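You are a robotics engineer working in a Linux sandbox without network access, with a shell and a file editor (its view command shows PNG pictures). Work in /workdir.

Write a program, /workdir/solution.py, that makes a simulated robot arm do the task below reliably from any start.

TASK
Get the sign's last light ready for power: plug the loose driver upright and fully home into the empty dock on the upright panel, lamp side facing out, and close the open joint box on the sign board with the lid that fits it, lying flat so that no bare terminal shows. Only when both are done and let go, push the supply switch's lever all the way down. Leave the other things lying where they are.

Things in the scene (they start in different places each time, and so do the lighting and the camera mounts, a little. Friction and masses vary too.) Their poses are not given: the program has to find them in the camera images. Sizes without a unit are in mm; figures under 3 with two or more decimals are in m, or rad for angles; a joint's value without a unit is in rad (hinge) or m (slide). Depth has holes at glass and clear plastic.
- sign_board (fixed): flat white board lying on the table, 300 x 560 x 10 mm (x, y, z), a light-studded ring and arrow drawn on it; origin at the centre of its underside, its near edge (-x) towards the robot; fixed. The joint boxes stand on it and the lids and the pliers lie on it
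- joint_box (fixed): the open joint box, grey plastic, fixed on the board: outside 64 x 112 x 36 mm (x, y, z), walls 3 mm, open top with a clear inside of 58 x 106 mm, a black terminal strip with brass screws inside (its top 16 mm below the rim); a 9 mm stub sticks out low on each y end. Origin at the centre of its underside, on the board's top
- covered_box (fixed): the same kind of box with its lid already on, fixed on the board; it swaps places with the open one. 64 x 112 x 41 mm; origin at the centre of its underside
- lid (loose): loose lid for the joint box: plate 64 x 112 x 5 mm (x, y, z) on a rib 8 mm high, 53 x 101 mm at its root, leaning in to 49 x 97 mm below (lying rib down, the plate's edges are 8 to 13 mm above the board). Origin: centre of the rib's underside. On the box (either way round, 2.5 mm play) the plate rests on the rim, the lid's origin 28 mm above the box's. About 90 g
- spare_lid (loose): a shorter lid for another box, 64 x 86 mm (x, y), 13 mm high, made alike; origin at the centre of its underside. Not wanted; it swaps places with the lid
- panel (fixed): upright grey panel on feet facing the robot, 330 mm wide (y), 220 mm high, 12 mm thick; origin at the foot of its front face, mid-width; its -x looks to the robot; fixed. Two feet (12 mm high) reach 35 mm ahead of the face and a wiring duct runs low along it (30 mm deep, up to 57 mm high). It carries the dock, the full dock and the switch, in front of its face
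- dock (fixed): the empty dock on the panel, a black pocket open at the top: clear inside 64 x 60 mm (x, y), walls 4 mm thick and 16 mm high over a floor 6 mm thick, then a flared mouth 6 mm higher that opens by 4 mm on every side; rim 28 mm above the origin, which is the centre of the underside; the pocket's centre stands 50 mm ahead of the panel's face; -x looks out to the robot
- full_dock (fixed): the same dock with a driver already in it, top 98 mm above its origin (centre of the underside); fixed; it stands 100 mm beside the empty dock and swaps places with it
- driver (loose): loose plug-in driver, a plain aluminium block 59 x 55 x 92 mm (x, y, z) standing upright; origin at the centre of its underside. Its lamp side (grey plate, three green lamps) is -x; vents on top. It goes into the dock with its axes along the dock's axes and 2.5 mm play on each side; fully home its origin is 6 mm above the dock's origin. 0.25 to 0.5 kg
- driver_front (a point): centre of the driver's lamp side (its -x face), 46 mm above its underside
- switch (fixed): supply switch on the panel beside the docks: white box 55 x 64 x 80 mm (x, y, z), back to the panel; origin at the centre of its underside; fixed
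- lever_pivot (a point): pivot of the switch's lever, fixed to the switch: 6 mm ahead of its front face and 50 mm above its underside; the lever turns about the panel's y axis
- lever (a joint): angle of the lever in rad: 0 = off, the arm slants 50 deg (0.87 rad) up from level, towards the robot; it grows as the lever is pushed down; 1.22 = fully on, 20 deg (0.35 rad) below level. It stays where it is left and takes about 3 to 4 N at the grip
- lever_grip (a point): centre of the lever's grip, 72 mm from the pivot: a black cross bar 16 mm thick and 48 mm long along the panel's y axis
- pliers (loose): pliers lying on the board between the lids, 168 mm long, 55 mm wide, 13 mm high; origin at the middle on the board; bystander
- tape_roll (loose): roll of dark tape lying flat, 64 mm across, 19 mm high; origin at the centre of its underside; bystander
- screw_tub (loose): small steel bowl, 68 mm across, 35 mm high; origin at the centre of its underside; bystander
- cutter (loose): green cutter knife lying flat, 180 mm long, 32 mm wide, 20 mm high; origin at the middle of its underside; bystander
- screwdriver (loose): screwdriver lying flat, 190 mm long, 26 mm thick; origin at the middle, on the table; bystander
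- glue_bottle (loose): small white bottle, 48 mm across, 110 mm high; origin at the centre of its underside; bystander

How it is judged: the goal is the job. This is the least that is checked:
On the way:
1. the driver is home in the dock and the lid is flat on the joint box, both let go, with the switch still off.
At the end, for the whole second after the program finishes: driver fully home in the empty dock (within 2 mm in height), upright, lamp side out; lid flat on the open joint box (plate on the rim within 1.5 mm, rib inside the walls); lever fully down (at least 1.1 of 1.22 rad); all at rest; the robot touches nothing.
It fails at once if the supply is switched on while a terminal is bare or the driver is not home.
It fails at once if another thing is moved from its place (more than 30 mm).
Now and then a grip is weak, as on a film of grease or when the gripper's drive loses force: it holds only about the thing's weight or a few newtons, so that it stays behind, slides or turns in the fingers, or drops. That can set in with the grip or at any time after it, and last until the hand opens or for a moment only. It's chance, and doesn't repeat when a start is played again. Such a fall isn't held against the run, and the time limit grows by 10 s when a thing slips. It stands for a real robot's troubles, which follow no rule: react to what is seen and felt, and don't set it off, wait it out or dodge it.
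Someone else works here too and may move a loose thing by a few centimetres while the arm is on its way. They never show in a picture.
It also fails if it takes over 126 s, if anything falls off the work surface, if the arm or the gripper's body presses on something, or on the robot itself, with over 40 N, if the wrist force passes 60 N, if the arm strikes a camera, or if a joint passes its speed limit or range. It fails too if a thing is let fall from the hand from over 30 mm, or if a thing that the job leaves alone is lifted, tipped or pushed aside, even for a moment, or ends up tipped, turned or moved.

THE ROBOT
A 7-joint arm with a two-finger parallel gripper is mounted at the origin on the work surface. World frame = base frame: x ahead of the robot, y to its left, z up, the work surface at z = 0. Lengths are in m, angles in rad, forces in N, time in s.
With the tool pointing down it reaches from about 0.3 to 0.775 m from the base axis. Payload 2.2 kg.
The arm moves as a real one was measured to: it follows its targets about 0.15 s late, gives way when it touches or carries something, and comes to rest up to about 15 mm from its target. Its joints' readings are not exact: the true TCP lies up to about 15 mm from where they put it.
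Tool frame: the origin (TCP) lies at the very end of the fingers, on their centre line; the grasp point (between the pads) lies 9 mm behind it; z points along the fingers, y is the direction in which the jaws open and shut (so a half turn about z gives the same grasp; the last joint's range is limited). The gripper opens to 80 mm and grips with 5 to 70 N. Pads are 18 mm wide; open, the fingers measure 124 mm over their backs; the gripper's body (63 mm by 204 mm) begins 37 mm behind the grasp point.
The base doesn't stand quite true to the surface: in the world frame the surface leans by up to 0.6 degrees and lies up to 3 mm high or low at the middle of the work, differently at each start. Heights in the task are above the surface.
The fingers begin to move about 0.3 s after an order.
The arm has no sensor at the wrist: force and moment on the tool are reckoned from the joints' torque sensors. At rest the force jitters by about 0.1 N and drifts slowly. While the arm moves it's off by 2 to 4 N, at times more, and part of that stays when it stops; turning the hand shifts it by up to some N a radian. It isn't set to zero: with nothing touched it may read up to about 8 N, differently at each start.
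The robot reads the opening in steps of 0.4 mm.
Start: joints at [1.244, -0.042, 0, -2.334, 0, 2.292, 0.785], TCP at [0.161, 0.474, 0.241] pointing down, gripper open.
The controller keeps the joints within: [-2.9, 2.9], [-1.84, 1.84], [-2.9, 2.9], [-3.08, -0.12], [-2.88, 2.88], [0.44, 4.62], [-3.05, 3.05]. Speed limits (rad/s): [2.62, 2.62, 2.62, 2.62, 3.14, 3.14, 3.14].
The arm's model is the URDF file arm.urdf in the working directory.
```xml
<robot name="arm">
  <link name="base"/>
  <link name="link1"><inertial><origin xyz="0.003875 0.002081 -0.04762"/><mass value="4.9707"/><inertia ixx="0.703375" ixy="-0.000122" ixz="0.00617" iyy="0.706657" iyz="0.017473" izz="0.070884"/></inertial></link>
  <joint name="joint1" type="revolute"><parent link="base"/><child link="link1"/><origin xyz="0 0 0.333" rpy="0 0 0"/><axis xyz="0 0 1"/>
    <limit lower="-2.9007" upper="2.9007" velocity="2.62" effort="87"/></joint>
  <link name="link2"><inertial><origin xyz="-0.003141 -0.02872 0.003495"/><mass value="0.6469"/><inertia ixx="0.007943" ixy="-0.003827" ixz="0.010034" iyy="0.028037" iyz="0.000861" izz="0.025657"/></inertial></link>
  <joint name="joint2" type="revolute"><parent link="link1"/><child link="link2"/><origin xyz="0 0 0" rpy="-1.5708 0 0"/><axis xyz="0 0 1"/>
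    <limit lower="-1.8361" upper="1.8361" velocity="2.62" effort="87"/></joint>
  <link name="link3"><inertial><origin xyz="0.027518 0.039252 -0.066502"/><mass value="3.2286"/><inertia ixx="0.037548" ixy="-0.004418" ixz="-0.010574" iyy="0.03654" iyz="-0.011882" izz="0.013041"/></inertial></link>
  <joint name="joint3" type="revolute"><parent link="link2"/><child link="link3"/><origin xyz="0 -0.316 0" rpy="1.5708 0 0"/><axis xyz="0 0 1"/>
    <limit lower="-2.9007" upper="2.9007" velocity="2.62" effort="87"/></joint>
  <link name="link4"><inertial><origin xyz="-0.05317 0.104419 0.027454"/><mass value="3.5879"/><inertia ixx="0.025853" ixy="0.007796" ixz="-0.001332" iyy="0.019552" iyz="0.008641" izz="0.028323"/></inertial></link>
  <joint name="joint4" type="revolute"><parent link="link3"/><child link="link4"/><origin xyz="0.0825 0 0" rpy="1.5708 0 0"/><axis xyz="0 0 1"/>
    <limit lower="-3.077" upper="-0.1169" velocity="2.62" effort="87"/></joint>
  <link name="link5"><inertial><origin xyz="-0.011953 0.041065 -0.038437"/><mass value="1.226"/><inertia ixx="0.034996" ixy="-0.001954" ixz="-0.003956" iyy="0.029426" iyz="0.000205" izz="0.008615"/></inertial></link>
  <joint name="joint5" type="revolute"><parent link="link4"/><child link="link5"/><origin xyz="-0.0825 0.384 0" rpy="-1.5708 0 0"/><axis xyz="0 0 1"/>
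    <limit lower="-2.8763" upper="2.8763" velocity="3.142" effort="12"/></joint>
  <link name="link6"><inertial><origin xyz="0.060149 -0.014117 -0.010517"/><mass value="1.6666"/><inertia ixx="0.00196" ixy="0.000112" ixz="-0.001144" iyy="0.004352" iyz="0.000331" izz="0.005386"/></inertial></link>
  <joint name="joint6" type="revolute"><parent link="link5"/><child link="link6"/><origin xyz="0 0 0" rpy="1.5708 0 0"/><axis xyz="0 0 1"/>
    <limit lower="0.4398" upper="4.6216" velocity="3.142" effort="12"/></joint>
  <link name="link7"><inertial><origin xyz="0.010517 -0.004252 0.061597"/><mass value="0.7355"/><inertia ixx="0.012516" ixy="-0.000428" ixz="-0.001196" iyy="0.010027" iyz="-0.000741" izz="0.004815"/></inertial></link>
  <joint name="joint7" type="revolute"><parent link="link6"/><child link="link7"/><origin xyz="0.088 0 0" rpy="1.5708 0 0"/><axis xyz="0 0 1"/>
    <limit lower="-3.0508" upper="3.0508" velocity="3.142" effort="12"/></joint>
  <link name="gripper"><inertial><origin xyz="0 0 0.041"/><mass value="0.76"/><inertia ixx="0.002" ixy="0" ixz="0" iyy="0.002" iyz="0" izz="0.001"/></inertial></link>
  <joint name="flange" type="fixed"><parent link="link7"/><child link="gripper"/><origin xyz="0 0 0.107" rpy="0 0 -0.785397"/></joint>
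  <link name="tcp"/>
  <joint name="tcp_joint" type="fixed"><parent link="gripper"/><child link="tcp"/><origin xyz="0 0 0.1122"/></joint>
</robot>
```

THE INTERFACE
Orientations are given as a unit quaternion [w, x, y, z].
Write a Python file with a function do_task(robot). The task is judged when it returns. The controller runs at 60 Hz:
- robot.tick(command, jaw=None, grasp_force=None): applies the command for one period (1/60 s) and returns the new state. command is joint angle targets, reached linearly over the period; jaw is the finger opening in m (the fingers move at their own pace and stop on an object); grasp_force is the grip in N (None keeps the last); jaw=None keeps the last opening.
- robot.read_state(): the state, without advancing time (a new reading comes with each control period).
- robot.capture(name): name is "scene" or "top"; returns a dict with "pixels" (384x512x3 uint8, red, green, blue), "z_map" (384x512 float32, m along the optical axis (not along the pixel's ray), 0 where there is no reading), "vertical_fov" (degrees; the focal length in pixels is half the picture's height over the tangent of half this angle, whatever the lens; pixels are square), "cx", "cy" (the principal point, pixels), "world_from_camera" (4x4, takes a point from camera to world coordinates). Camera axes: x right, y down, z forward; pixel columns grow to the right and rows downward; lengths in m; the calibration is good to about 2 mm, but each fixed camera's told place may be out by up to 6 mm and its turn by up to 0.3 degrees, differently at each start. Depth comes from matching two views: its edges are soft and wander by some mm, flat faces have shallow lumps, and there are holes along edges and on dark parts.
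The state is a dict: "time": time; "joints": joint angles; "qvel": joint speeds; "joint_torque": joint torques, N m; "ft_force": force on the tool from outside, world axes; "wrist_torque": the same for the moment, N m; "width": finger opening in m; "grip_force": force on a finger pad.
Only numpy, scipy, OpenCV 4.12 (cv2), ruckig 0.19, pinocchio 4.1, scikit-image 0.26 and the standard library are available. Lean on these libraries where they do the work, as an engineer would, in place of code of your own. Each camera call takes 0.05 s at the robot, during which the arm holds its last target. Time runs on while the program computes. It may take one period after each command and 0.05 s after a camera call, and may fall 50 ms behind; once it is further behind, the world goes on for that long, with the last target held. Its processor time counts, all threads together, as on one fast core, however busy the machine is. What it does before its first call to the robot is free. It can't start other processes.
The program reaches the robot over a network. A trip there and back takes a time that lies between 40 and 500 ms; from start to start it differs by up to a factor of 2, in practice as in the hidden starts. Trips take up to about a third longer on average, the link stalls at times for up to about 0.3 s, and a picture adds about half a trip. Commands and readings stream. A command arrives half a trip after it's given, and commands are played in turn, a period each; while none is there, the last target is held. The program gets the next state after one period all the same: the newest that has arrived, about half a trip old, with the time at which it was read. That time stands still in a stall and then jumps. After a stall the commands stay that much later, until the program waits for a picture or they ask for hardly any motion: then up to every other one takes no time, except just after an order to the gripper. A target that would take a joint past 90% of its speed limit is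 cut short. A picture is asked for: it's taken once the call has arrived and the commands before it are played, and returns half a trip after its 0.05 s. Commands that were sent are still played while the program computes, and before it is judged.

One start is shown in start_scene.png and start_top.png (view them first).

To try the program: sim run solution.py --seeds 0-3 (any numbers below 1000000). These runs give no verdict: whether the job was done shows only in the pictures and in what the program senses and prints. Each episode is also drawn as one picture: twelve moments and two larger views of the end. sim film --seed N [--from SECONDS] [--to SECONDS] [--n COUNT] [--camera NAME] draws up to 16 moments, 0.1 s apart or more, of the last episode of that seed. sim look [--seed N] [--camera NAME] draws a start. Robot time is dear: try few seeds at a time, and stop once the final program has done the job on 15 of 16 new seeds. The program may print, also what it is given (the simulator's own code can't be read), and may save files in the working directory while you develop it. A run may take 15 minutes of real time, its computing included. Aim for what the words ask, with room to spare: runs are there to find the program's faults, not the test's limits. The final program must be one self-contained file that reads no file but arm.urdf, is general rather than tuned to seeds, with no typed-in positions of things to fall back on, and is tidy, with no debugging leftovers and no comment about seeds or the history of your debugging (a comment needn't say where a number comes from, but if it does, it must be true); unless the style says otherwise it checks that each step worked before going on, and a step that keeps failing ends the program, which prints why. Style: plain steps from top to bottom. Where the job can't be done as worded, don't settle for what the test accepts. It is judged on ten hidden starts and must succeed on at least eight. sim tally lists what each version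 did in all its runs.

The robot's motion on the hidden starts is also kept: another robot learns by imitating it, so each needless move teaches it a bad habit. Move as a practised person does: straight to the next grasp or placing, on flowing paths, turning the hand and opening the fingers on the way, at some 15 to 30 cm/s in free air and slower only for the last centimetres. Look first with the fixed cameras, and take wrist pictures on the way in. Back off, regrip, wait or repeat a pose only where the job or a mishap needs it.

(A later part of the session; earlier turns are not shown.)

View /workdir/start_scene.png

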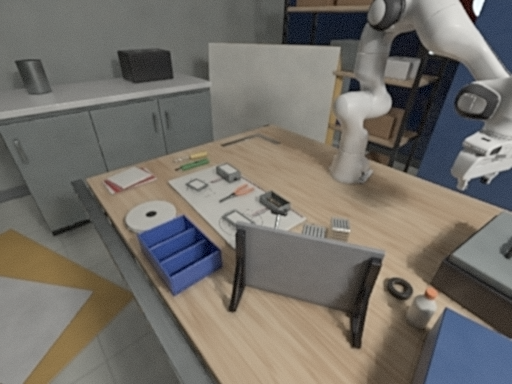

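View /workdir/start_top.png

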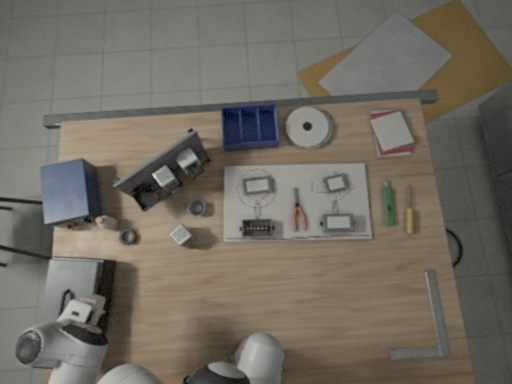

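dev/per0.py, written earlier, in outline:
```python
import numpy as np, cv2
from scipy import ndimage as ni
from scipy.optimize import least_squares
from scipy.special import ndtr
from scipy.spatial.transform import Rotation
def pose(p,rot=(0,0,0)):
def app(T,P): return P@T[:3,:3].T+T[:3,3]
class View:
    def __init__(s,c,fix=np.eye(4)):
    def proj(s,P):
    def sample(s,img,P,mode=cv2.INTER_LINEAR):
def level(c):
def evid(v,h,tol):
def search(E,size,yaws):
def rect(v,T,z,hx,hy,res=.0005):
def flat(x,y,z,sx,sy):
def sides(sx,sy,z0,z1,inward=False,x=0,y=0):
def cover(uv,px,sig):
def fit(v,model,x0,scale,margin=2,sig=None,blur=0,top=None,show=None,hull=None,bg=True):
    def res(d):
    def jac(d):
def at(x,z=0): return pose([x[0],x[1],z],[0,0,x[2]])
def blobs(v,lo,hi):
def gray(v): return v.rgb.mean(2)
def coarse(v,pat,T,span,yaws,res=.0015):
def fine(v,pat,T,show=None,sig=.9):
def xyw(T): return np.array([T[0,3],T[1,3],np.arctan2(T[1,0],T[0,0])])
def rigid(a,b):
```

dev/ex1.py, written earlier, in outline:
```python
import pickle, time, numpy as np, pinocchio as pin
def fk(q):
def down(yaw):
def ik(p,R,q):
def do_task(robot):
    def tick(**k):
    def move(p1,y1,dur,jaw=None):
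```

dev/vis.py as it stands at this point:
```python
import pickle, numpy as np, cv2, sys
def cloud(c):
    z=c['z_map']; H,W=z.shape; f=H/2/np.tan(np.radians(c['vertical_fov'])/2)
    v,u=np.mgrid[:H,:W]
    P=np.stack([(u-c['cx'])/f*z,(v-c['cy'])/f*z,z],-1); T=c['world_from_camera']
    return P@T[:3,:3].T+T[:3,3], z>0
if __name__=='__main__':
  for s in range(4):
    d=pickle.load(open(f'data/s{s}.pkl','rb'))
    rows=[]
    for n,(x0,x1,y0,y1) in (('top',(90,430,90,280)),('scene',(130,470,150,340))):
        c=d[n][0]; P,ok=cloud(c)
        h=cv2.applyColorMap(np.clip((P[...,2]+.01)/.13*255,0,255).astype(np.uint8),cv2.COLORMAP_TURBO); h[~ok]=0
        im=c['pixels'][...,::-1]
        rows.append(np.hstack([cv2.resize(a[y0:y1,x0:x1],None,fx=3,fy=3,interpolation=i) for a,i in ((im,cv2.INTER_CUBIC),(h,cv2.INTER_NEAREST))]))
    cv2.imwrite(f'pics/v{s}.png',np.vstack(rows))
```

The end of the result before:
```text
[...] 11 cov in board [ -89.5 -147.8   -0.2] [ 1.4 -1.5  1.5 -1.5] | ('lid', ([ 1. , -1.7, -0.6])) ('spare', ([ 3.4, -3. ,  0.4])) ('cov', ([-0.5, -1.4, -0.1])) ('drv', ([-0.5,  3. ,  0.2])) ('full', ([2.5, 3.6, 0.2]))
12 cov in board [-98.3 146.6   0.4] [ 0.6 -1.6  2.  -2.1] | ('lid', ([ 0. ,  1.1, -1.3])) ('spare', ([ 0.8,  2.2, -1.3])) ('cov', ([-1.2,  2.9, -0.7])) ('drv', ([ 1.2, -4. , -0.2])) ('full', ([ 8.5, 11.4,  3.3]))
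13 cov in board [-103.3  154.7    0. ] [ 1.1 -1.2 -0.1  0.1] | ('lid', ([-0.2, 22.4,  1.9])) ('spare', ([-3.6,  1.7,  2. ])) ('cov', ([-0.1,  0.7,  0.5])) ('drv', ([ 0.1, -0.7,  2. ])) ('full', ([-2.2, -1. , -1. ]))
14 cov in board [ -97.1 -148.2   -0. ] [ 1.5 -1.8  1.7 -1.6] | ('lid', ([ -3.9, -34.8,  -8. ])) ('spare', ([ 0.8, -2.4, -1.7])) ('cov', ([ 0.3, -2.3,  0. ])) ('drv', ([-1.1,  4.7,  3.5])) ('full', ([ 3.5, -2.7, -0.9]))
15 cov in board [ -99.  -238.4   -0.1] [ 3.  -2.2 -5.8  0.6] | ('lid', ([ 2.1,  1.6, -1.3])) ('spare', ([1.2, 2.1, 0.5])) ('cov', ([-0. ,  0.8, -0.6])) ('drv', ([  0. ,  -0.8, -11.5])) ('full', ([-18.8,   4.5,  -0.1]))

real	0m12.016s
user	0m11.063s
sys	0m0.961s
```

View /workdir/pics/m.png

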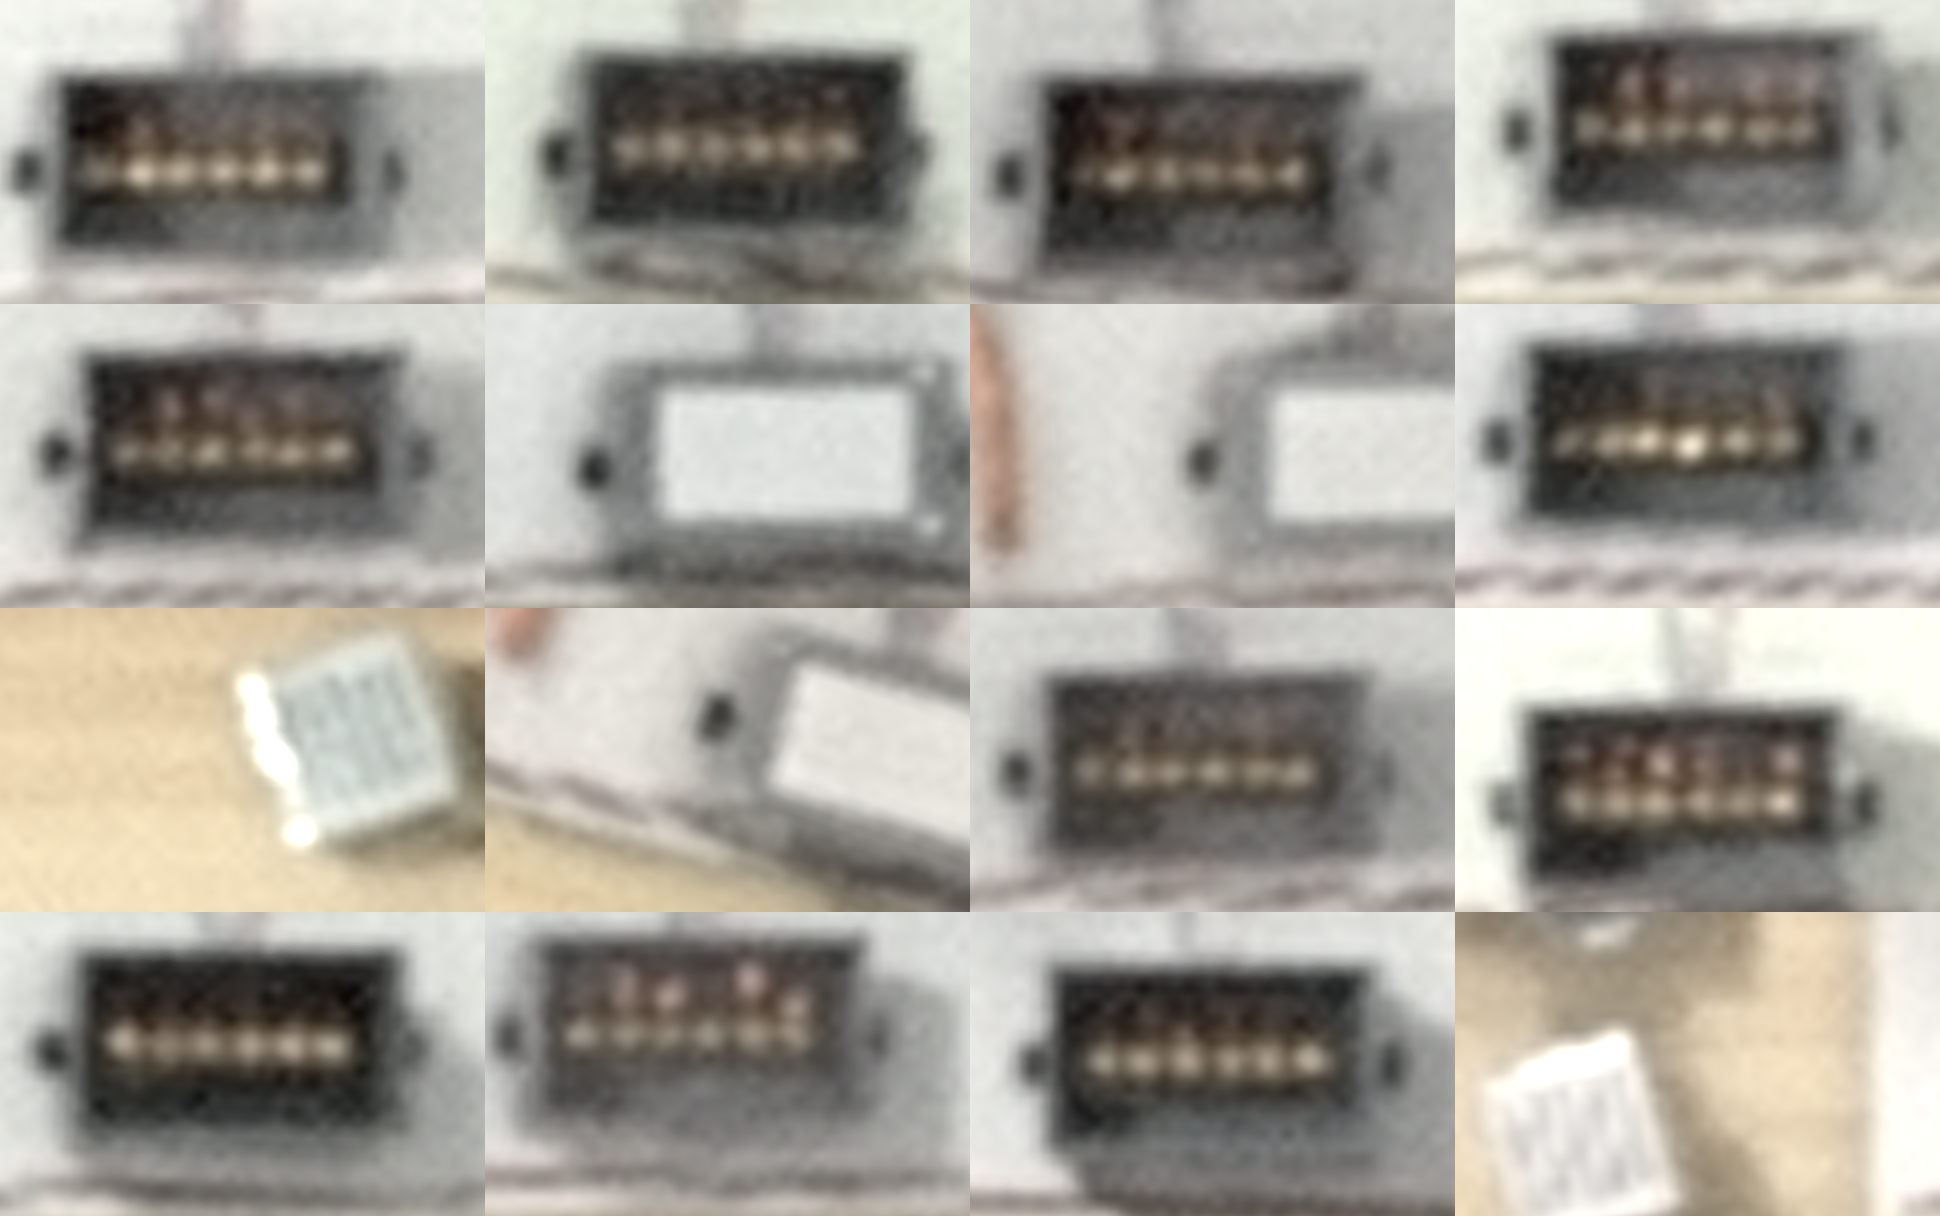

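```bash
cd /workdir; cat > dev/t5.py <<'E'
import sys,pickle,time;sys.path.insert(0,'dev');from per0 import *;from ex1 import *
np.set_printoptions(precision=1,suppress=True,linewidth=170)
def capT(q):
    q=q.copy();q[6]=np.pi/4;return fk(q).homogeneous@pose([0,0,-.291],[0,-.22,0])
def cap(v,T):
    L=app(np.linalg.inv(T),v.P);L=L[(np.hypot(L[...,0],L[...,1])<.06)&(abs(L[...,2])<.03)]
    L=L[L[:,2]<np.percentile(L[:,2],20)+.008];T=T@pose([*L[:,:2].mean(0),np.median(L[:,2])])
    a=np.linspace(0,2*np.pi,48,endpoint=False);r=np.arange(.022,.042,.00025);U=np.c_[np.cos(a),np.sin(a),0*a];g=v.rgb.mean(2)
    for i in range(3):
        L=app(np.linalg.inv(T),v.P);T=T@pose([0,0,np.mean(L[np.hypot(L[...,0],L[...,1])<.02][:,2].clip(-.01,.01))]) if 0 else T@pose([0,0,np.median(L[(np.hypot(L[...,0],L[...,1])<.02)&(abs(L[...,2])<.02)][:,2])])
        I=ni.gaussian_filter1d(v.sample(g,app(T,U[:,None]*r[:,None]),cv2.INTER_CUBIC),4,order=1);e=r[I.argmax(1)];w=np.sqrt(I.max(1).clip(0)/I.max())
        o=least_squares(lambda x:w*(U[:,:2]@x[:2]+x[2]-e),[0,0,.032],loss='cauchy',f_scale=.0005);T=T@pose([*o.x[:2],0])
    return T[:3,3],o.x[2],np.median(abs(o.fun))
for e in (0,1):
  d=pickle.load(open(f'data/e{e}.pkl','rb'));obs=[]
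  for sh in d['shots'][1:]:
    v=View(sh['top']);q=sh['s']['joints'];T=capT(q);p,R,r=cap(v,T);obs.append((q,p));print(e,(p-T[:3,3])*1000,round(R*1000,1),round(r*1000,2))
  C=v.T[:3,3]
  def res(x):
    B=pose(C+x[:3]*.0035,x[3:6]*.002)@pose(-C)
    return np.r_[np.concatenate([(app(B,capT(q+np.r_[x[6:12]*.005,0])[:3,3])-p)/.0007 for q,p in obs]),x]
  o=least_squares(res,np.zeros(12));print(o.x,'\n',o.fun[:30].reshape(-1,3).T*.7)
E
python dev/t5.py
```

```text
0 [6.4 0.1 0.7] 32.7 0.35
0 [ 6.4 -1.1  0.1] 32.3 0.27
0 [ 6.8  0.  -1.3] 32.7 0.28
0 [ 4.3 -0.3  0.9] 32.3 0.3
0 [ 3.5  1.  -1. ] 32.3 0.37
0 [ 4.1  1.1 -0.5] 32.9 0.32
0 [ 5.4 -0.   0.6] 32.9 0.31
0 [ 5.7 -0.1  0.2] 33.1 0.32
0 [4.8 0.3 1.4] 32.7 0.4
0 [ 6.   0.2 -1.1] 32.9 0.28
[ 1.4  0.2  0.4  0.6 -0.4 -0.2 -0.4  0.4 -0.3 -0.4  0.1  0.6] 
 [[-0.   0.6 -0.5  0.8  0.7 -0.  -0.3 -0.7  0.2 -0.9]
 [-0.   0.9 -0.4  0.1 -0.8 -0.5  0.3  0.4  0.  -0. ]
 [-0.4 -0.1  1.2 -0.9  0.3  0.1 -0.4  0.  -1.2  1.3]]
1 [-3.3  5.3  1.1] 32.6 0.34
1 [-3.6  5.7 -2.7] 32.9 0.34
1 [-3.4  6.  -1.3] 32.6 0.29
1 [-5.5  8.1 -0.3] 32.1 0.3
1 [-4.   9.4 -5.2] 32.3 0.25
1 [-4.   9.6 -2.3] 32.3 0.37
1 [-3.2  7.7 -1.8] 32.6 0.3
1 [-3.4  7.8 -2.3] 32.7 0.22
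1 [-3.   7.7 -3.1] 32.8 0.26
1 [-3.4  7.4 -0.7] 32.7 0.23
[-0.3  0.9 -0.2  2.2  0.6 -0.   0.2 -0.  -0.2 -1.1 -0.   1.6] 
 [[-0.3  0.8  0.4  1.5  0.6  0.5 -1.  -0.7 -1.1 -0.6]
 [ 1.   0.8  0.5 -0.3 -1.  -1.1  0.  -0.1 -0.   0.1]
 [-1.7  1.8 -0.4 -1.8  1.7 -0.9  0.2  0.6  1.5 -1. ]]
```

```bash
cd /workdir; cat > solution.py <<'E'
"""Plug the driver into the empty dock, put the lid on the open joint box, switch the supply on.

All poses are 4x4 transforms in the table frame: the top camera's world frame, levelled so that
the work surface is z = 0. The scene camera is registered to that frame from things both cameras
see, and the arm from the round cap on its wrist, which the top camera sees at every stop.
"""
from dataclasses import dataclass

import cv2
import numpy as np
import pinocchio as pin
from ruckig import InputParameter, Ruckig, Trajectory
from scipy import ndimage
from scipy.optimize import least_squares
from scipy.spatial.transform import Rotation

cv2.setNumThreads(1)

# ---------------------------------------------------------------------------- sizes (m)

BOARD_TOP = 0.010
LID_TOP = BOARD_TOP + 0.013          # top of a lid lying on the board
COVER_TOP = BOARD_TOP + 0.041        # top of a lid lying on a box
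BOX_RIM = BOARD_TOP + 0.036
SCREW_TOP = BOX_RIM - 0.015
DRIVER_HEIGHT = 0.092
DOCK_DEPTH = 0.022                   # from the rim to the floor
DOCK_AHEAD = 0.050                   # from the panel's face to a dock's centre
DOCK_PITCH = 0.100
PANEL_TOP = 0.220
PANEL_THICKNESS = 0.012
PIVOT_AHEAD = 0.061                  # from the panel's face to the lever's pivot
PIVOT_BELOW = 0.030                  # from the switch's top to the lever's pivot
LEVER_LENGTH = 0.072
LEVER_OFF = 0.87                     # slant of the lever above level, rad
LEVER_ON = -0.35
BAR_RADIUS = 0.008
JAW_OPEN = 0.080
DT = 1 / 60


class StepFailed(Exception):
    """A step can't be completed; the message says why."""


# ---------------------------------------------------------------------------- geometry

def pose(position=(0, 0, 0), turn=(0, 0, 0)):
    T = np.eye(4)
    T[:3, :3] = pin.exp3(np.array(turn, float))
    T[:3, 3] = position
    return T


def planar(x, y, z, yaw=0.0):
    return pose((x, y, z), (0, 0, yaw))


def raised(T, height):
    return pose((0, 0, height)) @ T


def apply(T, points):
    return points @ T[:3, :3].T + T[:3, 3]


def yaw_of(T):
    return np.arctan2(T[1, 0], T[0, 0])


def wrap(angle, period=2 * np.pi):
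    return (angle + period / 2) % period - period / 2


def rectangle(x, y, size_x, size_y):
    return np.array([[x + i * size_x / 2, y + j * size_y / 2, 0] for i, j in ((-1, -1), (1, -1), (1, 1), (-1, 1))])


def fit_plane(points, scales):
    """Robust z = a x + b y + c, refitted at each of the falling outlier scales."""
    A = np.c_[points[:, :2], np.ones(len(points))]
    plane = np.array([0, 0, np.median(points[:, 2])])
    for scale in scales:
        weight = np.exp(-0.25 * ((points[:, 2] - A @ plane) / scale) ** 2)
        plane = np.linalg.lstsq(A * weight[:, None], points[:, 2] * weight, rcond=None)[0]
    return plane


inv = np.linalg.inv
DOWN = pose(turn=(np.pi, 0, 0))      # the tool pointing down, its x along the table's x


# ---------------------------------------------------------------------------- pictures

class View:
    """One picture with its depth as points in the table frame (NaN where there is none)."""

    def __init__(self, shot, correction=np.eye(4)):
        self.rgb = shot["pixels"].astype(np.float32)
        self.grey = cv2.cvtColor(self.rgb, cv2.COLOR_RGB2GRAY)
        rows, columns = self.grey.shape
        self.focal = rows / 2 / np.tan(np.radians(shot["vertical_fov"]) / 2)
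        self.centre = np.array([shot["cx"], shot["cy"]])
        self.camera = correction @ shot["world_from_camera"]
        z = np.where(shot["z_map"] > 0, shot["z_map"], np.float32("nan"))
        u = ((np.arange(columns) - self.centre[0]) / self.focal).astype(np.float32)
        v = ((np.arange(rows) - self.centre[1]) / self.focal).astype(np.float32)
        self.points = cv2.transform(cv2.merge([u * z, v[:, None] * z, z]), self.camera[:3])
        self.height = self.points[..., 2].copy()

    def project(self, points):
        local = apply(inv(self.camera), points)
        return local[..., :2] / local[..., 2:] * self.focal + self.centre

    def sample(self, image, points, mode=cv2.INTER_CUBIC):
        return cv2.remap(image, self.project(points).astype(np.float32), None, mode, borderMode=cv2.BORDER_REPLICATE)

    def outline(self, corners):
        """Mask of the pixels that a convex body covers."""
        mask = np.zeros(self.grey.shape, np.uint8)
        cv2.fillConvexPoly(mask, cv2.convexHull(np.round(self.project(corners) * 16).astype(np.int32)), 1, shift=4)
        return mask

    def hidden(self, height, bodies=()):
        """Mask of the pixels in which something higher, or one of the bodies, is in the way."""
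        mask = (self.height > height + 0.02).astype(np.uint8)
        for corners in bodies:
            mask |= self.outline(corners)
        return cv2.dilate(mask, np.ones((3, 3), np.uint8))

    def inside(self, T, low, high):
        """The depth points, in frame T, that lie within a box of that frame."""
        corners = np.array([[x, y, z] for x in (low[0], high[0]) for y in (low[1], high[1]) for z in (low[2], high[2])])
        local = apply(inv(T), self.points[self.outline(apply(T, corners)) > 0])
        return local[np.all((local > low) & (local < high), axis=1)]


def levelling(shot):
    """The correction that puts the work surface at z = 0 in this camera."""
    points = View(shot).points[::3, ::3].reshape(-1, 3)
    points = points[(np.abs(points[:, 2]) < 0.03) & (np.hypot(points[:, 0], points[:, 1]) < 0.9)]
    a, b, c = fit_plane(points, (0.008, 0.005) + (0.003,) * 6)
    return pose(turn=(-b, a, 0)) @ pose((0, 0, -c))


@dataclass
class Pattern:
    """A flat face with rectangular marks (x, y, size x, size y), lighter (+1) or darker (-1)."""
    size: tuple
    marks: list
    sign: int
    stripes: float = 0.0             # pitch along y, if the marks repeat


LID = Pattern((0.064, 0.112), [(0, 0, 0.044, 0.084)], +1)
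SPARE_LID = Pattern((0.064, 0.086), [(0, 0, 0.044, 0.058)], +1)
VENTS = Pattern((0.059, 0.055), [(0, k * 0.009, 0.042, 0.004) for k in range(-2, 3)], -1, 0.009)
OPENING = Pattern((0.086, 0.134), [(0, 0, 0.058, 0.106)], -1)
SCREWS = Pattern((0.028, 0.100), [(0, (k - 2.5) * 0.014, 0.007, 0.007) for k in range(6)], +1)


def search(views, pattern, T, span, yaws, step=0.0015, bodies=(), allowed=None):
    """Best masked correlation of a pattern in the plane of T, within span of it: (score, pose)."""
    reach = int(np.hypot(*pattern.size) / 2 / step)
    nx, ny = (np.broadcast_to(span, 2) / step).astype(int)
    x, y = np.mgrid[-nx - reach:nx + reach + 1, -ny - reach:ny + reach + 1] * step
    grid = apply(T, np.dstack([x, y, 0 * x]))

    def detail(image):
        return image - cv2.GaussianBlur(image, (0, 0), 0.5 * pattern.stripes / step) if pattern.stripes else image

    def correlate(image, kernel):
        return cv2.matchTemplate(image, kernel, cv2.TM_CCORR)

    images = []
    for view in views:
        seen = 1 - view.sample(view.hidden(T[2, 3], bodies), grid, cv2.INTER_NEAREST).astype(np.float32)
        image = detail(view.sample(view.grey, grid))
        images.append(((image - image.mean()) * seen, seen))
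    excluded = False if allowed is None else ~allowed(grid[reach:-reach, reach:-reach])
    x, y = np.mgrid[-reach:reach + 1, -reach:reach + 1].astype(np.float32) * np.float32(step)
    best = (-1.0, T)
    for yaw in yaws:
        a, b = x * np.cos(yaw) + y * np.sin(yaw), y * np.cos(yaw) - x * np.sin(yaw)
        window = ((np.abs(a) < pattern.size[0] / 2 - 0.003) & (np.abs(b) < pattern.size[1] / 2 - 0.003)).astype(np.float32)
        marks = sum(band(a - cx, sx / 2, 0.003) * band(b - cy, sy / 2, 0.003) for cx, cy, sx, sy in pattern.marks)
        kernel = pattern.sign * detail(marks.astype(np.float32)) * window
        kernel -= window * kernel.sum() / window.sum()
        total = weight = 0
        for image, seen in images:
            n = correlate(seen, window) + 1
            sum_i, sum_k = correlate(image, window), correlate(seen, kernel)
            var_i = np.maximum(correlate(image ** 2, window) - sum_i ** 2 / n, 4 * n)
            var_k = np.maximum(correlate(seen, kernel ** 2) - sum_k ** 2 / n, 1e-3)
            share = var_k / (kernel ** 2).sum()
            total = total + share * (correlate(image, kernel) - sum_i * sum_k / n) / np.sqrt(var_i * var_k)
            weight = weight + share
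        score = np.where(excluded, -1, total / np.maximum(weight, 0.3))
        i, j = np.unravel_index(score.argmax(), score.shape)
        if score[i, j] > best[0]:
            best = (float(score[i, j]), T @ planar((i - nx) * step, (j - ny) * step, 0, yaw))
    return best


def band(x, half, blur):
    return (np.tanh(0.85 * (x + half) / blur) - np.tanh(0.85 * (x - half) / blur)) / 2


def coverage(view, T, rectangles, pixels):
    """How much of each pixel each rectangle in the plane of T covers, blurred as by the lens."""
    corners = view.project(apply(T, np.array([rectangle(*r) for r in rectangles])))
    edges = np.roll(corners, -1, axis=1) - corners
    normals = edges[..., ::-1] * (1, -1) / np.linalg.norm(edges, axis=-1, keepdims=True)
    side = np.tanh(0.95 * (normals @ pixels.T - (normals * corners).sum(-1, keepdims=True)))
    return (np.maximum(side[:, 0] + side[:, 2], 0) * np.maximum(side[:, 1] + side[:, 3], 0) / 4).T


def face_pixels(view, T, size, hidden):
    rows, columns = np.nonzero(view.outline(apply(T, rectangle(0, 0, *size))) > hidden)
    return np.c_[columns, rows].astype(float), (rows, columns)


def face_model(view, pattern, T, pixels):
    """Columns that explain a face's picture: its marks, a shaded ground and its four surroundings."""
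    sx, sy = pattern.size
    around = [(s * (sx / 2 + 0.02), 0, 0.04, 0.3) for s in (-1, 1)] + [(0, s * (sy / 2 + 0.02), 0.3, 0.04) for s in (-1, 1)]
    return np.c_[coverage(view, T, pattern.marks, pixels).sum(1), np.ones(len(pixels)),
                 (pixels - pixels.mean(0)) / 10, coverage(view, T, around, pixels)]


def pick_stripe(views, pattern, T, bodies):
    """Repeating marks also match one pitch to the side; the face's edges tell which match is right."""
    candidates = [T @ pose((0, k * pattern.stripes, 0)) for k in (-1, 0, 1)]
    misfit = np.zeros(3)
    for view in views:
        size = (pattern.marks[0][2] - 0.004, pattern.size[1] + 2 * pattern.stripes)
        pixels, index = face_pixels(view, T, size, view.hidden(T[2, 3], bodies))
        if len(pixels) < 30:
            continue
        rims = [(0, s * (pattern.size[1] / 2 - 0.001), 0.3, 0.002) for s in (-1, 1)]
        for k, candidate in enumerate(candidates):
            A = np.c_[face_model(view, pattern, candidate, pixels), coverage(view, candidate, rims, pixels)]
            residual = view.rgb[index] - A @ np.linalg.lstsq(A, view.rgb[index], rcond=1e-4)[0]
            misfit[k] += np.log1p((residual / 5) ** 2).sum()
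    return candidates[misfit.argmin()]


def refine(views, pattern, T, bodies=()):
    """Sub-pixel fit of a pattern in the plane of T: (pose, covariance of x, y and yaw in that pose)."""
    unit = np.array([0.001, 0.001, 0.01])
    hidden = [view.hidden(T[2, 3], bodies) for view in views]
    for iteration in range(5):
        if iteration in (0, 2):
            windows = [face_pixels(view, T, np.subtract(pattern.size, 0.005), h) for view, h in zip(views, hidden)]
        information, gradient = np.eye(3) * 0.01, np.zeros(3)
        for view, (pixels, index) in zip(views, windows):
            if len(pixels) < 30:
                continue
            A, grey = face_model(view, pattern, T, pixels), view.grey[index]
            ridge = np.eye(A.shape[1]) * 1e-4
            weight = np.ones(len(grey))
            for _ in range(2):
                colours = np.linalg.solve(A.T * weight @ A + ridge, A.T * weight @ grey)
                residual = grey - A @ colours
                weight = 1 / (1 + (residual / 6) ** 2)
            J = np.array([coverage(view, T @ planar(x, y, 0, yaw), pattern.marks, pixels).sum(1) - A[:, 0]
                          for x, y, yaw in np.diag(unit * 0.2)]).T * colours[0] / 0.2
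            J -= A @ np.linalg.solve(A.T * weight @ A + ridge, A.T * weight @ J)
            noise = 3 * np.mean(residual ** 2)       # neighbouring pixels err together
            information += J.T * weight @ J / noise
            gradient += J.T * weight @ residual / noise
        x, y, yaw = np.linalg.solve(information, gradient) * unit
        T = T @ planar(x, y, 0, yaw)
    return T, inv(information) * np.outer(unit, unit)


def locate(views, pattern, T, span, yaws=(0.0,), bodies=(), **options):
    """Search for a pattern and refine the find: (score, pose, covariance)."""
    score, T = search(views, pattern, T, span, yaws, bodies=bodies, **options)
    if pattern.stripes:
        T = pick_stripe(views, pattern, T, bodies)
    return (score, *refine(views, pattern, T, bodies))


def onto_surface(view, T, size, span=0.012):
    """T moved along the camera's ray to the measured height of the level face about it."""
    half = np.array(size) / 2 - 0.010
    points = view.inside(T, (*-half, -span), (*half, span))
    if len(points) < 15:
        return None
    ray = view.camera[:3, 3] - T[:3, 3]
    return pose(ray / ray[2] * np.median(points[:, 2])) @ T


def plateaus(view, low, high):
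    """Patches within reach whose tops lie between two heights: (pose, short side, long side)."""
    height = cv2.medianBlur(np.nan_to_num(view.height), 3)
    radius = np.hypot(view.points[..., 0], view.points[..., 1])
    mask = ((height > low) & (height < high) & (radius > 0.28) & (radius < 0.82)).astype(np.uint8)
    count, labels = cv2.connectedComponents(cv2.morphologyEx(mask, cv2.MORPH_OPEN, np.ones((5, 5), np.uint8)))
    for label, box in enumerate(ndimage.find_objects(labels), 1):
        points = view.points[box][labels[box] == label]
        (x, y), (a, b), angle = cv2.minAreaRect(points[:, :2] * 1000)
        yaw = np.radians(angle if a < b else angle + 90)
        yield planar(x / 1000, y / 1000, np.median(points[:, 2]), yaw), min(a, b) / 1000, max(a, b) / 1000


# ---------------------------------------------------------------------------- finding the things

HALF_TURN = np.arange(-0.5, 0.5, 1 / 24) * np.pi


def flat_at(T, height):
    return planar(T[0, 3], T[1, 3], height, wrap(yaw_of(T), np.pi))


def best_of(finds, least, name):
    finds = [find for find in finds if find[0] > least]
    if not finds:
        raise StepFailed(f"the {name} is not to be seen")
    return max(finds, key=lambda find: find[0])[1]


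def find_label(top, pattern, height, name):
    """The lid with this label among the lid-sized patches at this height."""
    finds = [search([top], pattern, flat_at(T, height), 0.015, np.arange(-0.45, 0.5, 0.15), step=0.003)
             for T, short, long in plateaus(top, height - 0.006, height + 0.008) if 0.04 < short < 0.09 and long < 0.14]
    return refine([top], pattern, best_of(finds, 0.85, name))[0]


def find_vents(views, low, high, name):
    """The top of a standing driver between two heights; its x axis points away from the robot."""
    finds = [search(views, VENTS, onto_surface(views[0], T, (0.05, 0.05)), 0.010, HALF_TURN)
             for T, short, long in plateaus(views[0], low, high) if 0.032 < short and long < 0.075]
    T = best_of(finds, 0.4, name)
    if T[:2, 0] @ T[:2, 3] < 0:
        T = T @ planar(0, 0, 0, np.pi)
    return refine(views, VENTS, pick_stripe(views, VENTS, T, ()))[0]


def find_open_box(top, cover):
    """Pose of a lid lying on the open box, from the dark opening and its row of screws."""
    def is_raised(grid):
        height = top.sample(cv2.blur(np.nan_to_num(top.height), (5, 5)), grid, cv2.INTER_LINEAR)
        return (height > BOARD_TOP + 0.012) & (height < BOX_RIM)

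    score, T = search([top], OPENING, flat_at(cover, BOX_RIM), (0.1, 0.45), [0.0], step=0.003, allowed=is_raised)
    screws, T, _ = locate([top], SCREWS, flat_at(T, SCREW_TOP), 0.009)
    if score < 0.5 or screws < 0.5:
        raise StepFailed("the open joint box is not to be seen")
    return planar(T[0, 3], T[1, 3], COVER_TOP, yaw_of(cover))


def register(scene, landmarks):
    """The shift and turn that make the scene camera agree with the top camera's landmarks."""
    pairs = []

    def correction(x):
        foot = scene.camera[:3, 3] * (1, 1, 0)
        return pose(foot) @ planar(x[0] * 0.007, x[1] * 0.007, 0, x[2] * 0.005) @ pose(-foot)

    def residual(x):
        return np.concatenate([x] + [root @ (inv(T) @ correction(x) @ seen)[:2, 3] for T, seen, root in pairs])

    x = np.zeros(3)
    for pattern, T in landmarks:
        guess = inv(correction(x)) @ T
        span = 0.004 if pattern.stripes else 0.021
        score, seen = search([scene], pattern, guess, span, [0.0])
        if score > (0.4 if pattern.stripes else 0.85):
            seen, covariance = refine([scene], pattern, seen)
            pairs.append((T, seen, inv(np.linalg.cholesky(covariance[:2, :2] + np.eye(2) * 0.0007 ** 2))))
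            x = least_squares(residual, x, loss="soft_l1", f_scale=2).x
    if len(pairs) < 2:
        raise StepFailed("the two cameras share too few landmarks")
    return correction(x)


def find_panel(scene, docked):
    """Frame on the panel's front face behind the docked driver, from the panel's broad back."""
    T = flat_at(docked, 0) @ pose((DOCK_AHEAD + PANEL_THICKNESS, 0, 0))
    for reach in (0.04, 0.008):
        points = scene.inside(T, (-reach, -0.2, 0.04), (reach, 0.2, PANEL_TOP - 0.025))
        if len(points) < 500:
            raise StepFailed("the panel is not to be seen")
        slope, lean, offset = fit_plane(points[:, [1, 2, 0]], (0.02, 0.01, 0.004, 0.002, 0.002))
        T = T @ planar(offset + lean * np.median(points[:, 2]), 0, 0, -np.arctan(slope))
    return T @ pose((-PANEL_THICKNESS, (inv(T) @ docked)[1, 3], 0))


def find_empty_dock(top, panel, docked):
    """Pose of a driver's top when it is home in the empty dock, on either side of the full one."""
    floor = docked[2, 3] - DRIVER_HEIGHT
    places = [panel @ pose((-DOCK_AHEAD, side * DOCK_PITCH, floor)) for side in (-1, 1)]
    counts = [len(top.inside(T, (-0.025, -0.025, -0.01), (0.025, 0.025, 0.012))) for T in places]
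    if max(counts) < 30:
        raise StepFailed("the empty dock is not to be seen")
    return raised(places[np.argmax(counts)], DRIVER_HEIGHT)


def find_pivot(top, panel, docked):
    """Frame at the lever's pivot, from the top of the switch: the wide shelf that is not a dock."""
    points = top.inside(panel, (-0.042, -0.33, docked[2, 3] - 0.06), (-0.015, 0.33, PANEL_TOP))
    points = points[np.abs(points[:, 1]) > 0.05]
    if len(points) < 40:
        raise StepFailed("the switch is not to be seen")
    y = np.median(points[:, 1])
    height = np.median(points[np.abs(points[:, 1] - y) < 0.02, 2])
    y = np.mean(np.percentile(points[np.abs(points[:, 2] - height) < 0.01, 1], (5, 95)))
    return panel @ pose((-PIVOT_AHEAD, y, height - PIVOT_BELOW))


class Cameras:
    """Both fixed cameras, and the scene as they show it at the start."""

    def __init__(self, robot):
        self.robot = robot
        top_shot, scene_shot = robot.capture("top"), robot.capture("scene")
        self.corrections = {"top": levelling(top_shot), "scene": levelling(scene_shot)}
        top = View(top_shot, self.corrections["top"])
        self.top_position = top.camera[:3, 3]

        self.cover = find_label(top, LID, COVER_TOP, "covered box")
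        self.lid = find_label(top, LID, LID_TOP, "lid")
        self.box = find_open_box(top, self.cover)
        self.spare = find_label(top, SPARE_LID, LID_TOP, "spare lid")
        docked = find_vents([top], DRIVER_HEIGHT + 0.08, PANEL_TOP - 0.015, "full dock")
        landmarks = [(LID, self.cover), (LID, self.lid), (SPARE_LID, self.spare), (VENTS, docked)]
        self.corrections["scene"] = register(View(scene_shot, self.corrections["scene"]), landmarks) @ self.corrections["scene"]
        scene = View(scene_shot, self.corrections["scene"])

        self.driver = find_vents([top, scene], DRIVER_HEIGHT - 0.012, DRIVER_HEIGHT + 0.01, "driver")
        self.docked = docked
        self.panel = find_panel(scene, docked)
        self.dock = find_empty_dock(top, self.panel, docked)
        self.pivot = find_pivot(top, self.panel, docked)

    def view(self, name):
        return View(self.robot.capture(name), self.corrections[name])
E
cat > dev/t6.py <<'E'
import sys,pickle,time,glob;sys.path.insert(0,'.');from solution import *
np.set_printoptions(precision=1,suppress=True,linewidth=200)
class R:
    def __init__(s,d):s.d=d
    def capture(s,n):return s.d[n][0]
def x(T):return np.r_[T[:3,3]*1000,np.degrees(yaw_of(T))]
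for s in range(int(sys.argv[1]),int(sys.argv[2])):
    d=pickle.load(open(f'data/s{s}.pkl','rb'));t=time.process_time()
    try:c=Cameras(R(d))
    except StepFailed as e:print(s,e);continue
    t=time.process_time()-t;top=c.view('top');sc=c.view('scene')
    pts=sc.inside(c.panel,(-.02,-.3,.205),(.03,.3,.225));mid=c.panel@pose((0,np.percentile(pts[:,1],(1,99)).mean(),0));Mi=inv(mid)
    o=search([top],OPENING,flat_at(c.box,BOX_RIM),.01,[0.],step=.0005)[1]
    a=refine([top],VENTS,c.driver)[0];b=refine([sc],VENTS,c.driver)[0]
    print(s,'%.2f'%t,'drv',x(c.driver),x(inv(a)@b),'docked',x(Mi@c.docked),'dock',x(Mi@c.dock)[1].round(),'piv',x(Mi@c.pivot)[1:3],'box',x(c.box)[:2],x(inv(c.box)@o)[:2],'lid',x(c.lid)[[0,1,3]])
E
export OMP_NUM_THREADS=1 OPENBLAS_NUM_THREADS=1; python dev/t6.py 0 16
```

```text
0 3.45 drv [425.1 225.2  90.8  35.7] [-1.2  1.6  0.   1.3] docked [-50.8  12.9 185.6  -0.4] dock 113.0 piv [-86.5 131.9] box [ 447.3 -325.6] [ 0.  -0.5] lid [ 589.8 -331.7    9.4]
1 3.00 drv [414.8 224.2  91.9  19.3] [1.1 2.  0.  0. ] docked [-51.   12.4 186.3  -2.3] dock 112.0 piv [-94.1 132.3] box [ 451.5 -318.3] [-1.  -0.5] lid [589.6 -20.4  -9.9]
2 3.29 drv [440.  244.2  93.1  14.5] [-0.1  2.2  0.   1.3] docked [-50.3  12.6 185.9   1.9] dock 113.0 piv [-86.9 138.4] box [ 439.9 -328.4] [-0.5 -0.5] lid [ 601.3 -346.    13.5]
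3 3.06 drv [426.  274.8  93.1  30.1] [-0.5 -0.2  0.  -0.7] docked [-49.2  11.7 189.    1.8] dock 112.0 piv [-92.1 134.7] box [ 444.7 -346.5] [-0.5  1. ] lid [597.7 -33.8  -6.9]
4 2.94 drv [396.1 237.   91.6   6.1] [-1.   0.9  0.   1.1] docked [-50.2  13.5 188.2  -0.2] dock 114.0 piv [-89.3 132.4] box [ 449.6 -326.2] [ 0.  -0.5] lid [ 606.9 -315.    13.3]
5 3.24 drv [401.9 221.6  91.9  20.7] [-0.2 -0.2  0.   2.5] docked [-46.3  15.3 187.1  -0.7] dock 115.0 piv [-83.2 131.8] box [449.8 -22.4] [1.  0.5] lid [611.1 -18.4  -4.2]
6 3.28 drv [393.7 280.6  93.   36.2] [ 1.9 -2.6  0.   1.7] docked [-47.4 116.  186.4   0.2] dock 16.0 piv [-88.3 129.3] box [455.8 -35.6] [-1.  0.] lid [ 612.5 -327.3  -16.3]
7 2.66 drv [413.2 280.1  90.6  28.9] [-1.7  0.8  0.   0.7] docked [-50.5  12.8 187.6  -1.3] dock 113.0 piv [-89.1 127.5] box [ 449.7 -320.3] [-0. -1.] lid [ 598.8 -329.    15.5]
8 2.57 drv [442.1 195.7  92.6  21.1] [3.5 1.4 0.  2.5] docked [-50.1  13.1 187.    0.9] dock 113.0 piv [-93.4 138.5] box [445.1 -25.3] [0.  0.5] lid [ 593.7 -309.4   -7.2]
9 3.08 drv [436.7 196.4  90.4  29.9] [-3.7 -0.8  0.  -0.3] docked [-48.   13.7 188.9  -2. ] dock 114.0 piv [-91.3 129.9] box [462.3 -33.4] [-1.   1.5] lid [ 629.  -314.6   -4.9]
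10 the open joint box is not to be seen
11 2.14 drv [397.7 242.6  94.2  28.2] [-0.  -2.4  0.  -0.6] docked [-48.9 108.3 185.6  -1. ] dock 8.0 piv [-95.9 125.5] box [434.3 -23.4] [ 1.  -0.5] lid [ 573.3 -355.5    3.1]
12 2.25 drv [399.8 278.5  92.3  30.9] [ 0.8  1.9  0.  -0.8] docked [-50.8  11.9 186.4  -1.7] dock 112.0 piv [-87.1 126.6] box [ 444.4 -308.5] [-2.  -0.5] lid [ 585.4 -326.6   -2.8]
13 1.99 drv [430.6 240.8  92.3  24. ] [ 0.6 -1.6  0.   1.3] docked [-44.9  14.4 187.8  -1.1] dock 114.0 piv [-80.3 132.8] box [ 462.7 -313.1] [-0.5 -1. ] lid [ 610.2 -310.6   -0.6]
14 2.00 drv [395.5 282.1  91.7  10.7] [-0.6 -0.3  0.   1.9] docked [-48.3 113.7 186.3   1.1] dock 14.0 piv [-85.6 124.4] box [447.7 -33.3] [0. 0.] lid [603.   -8.7  -6.9]
15 the lid is not to be seen
```

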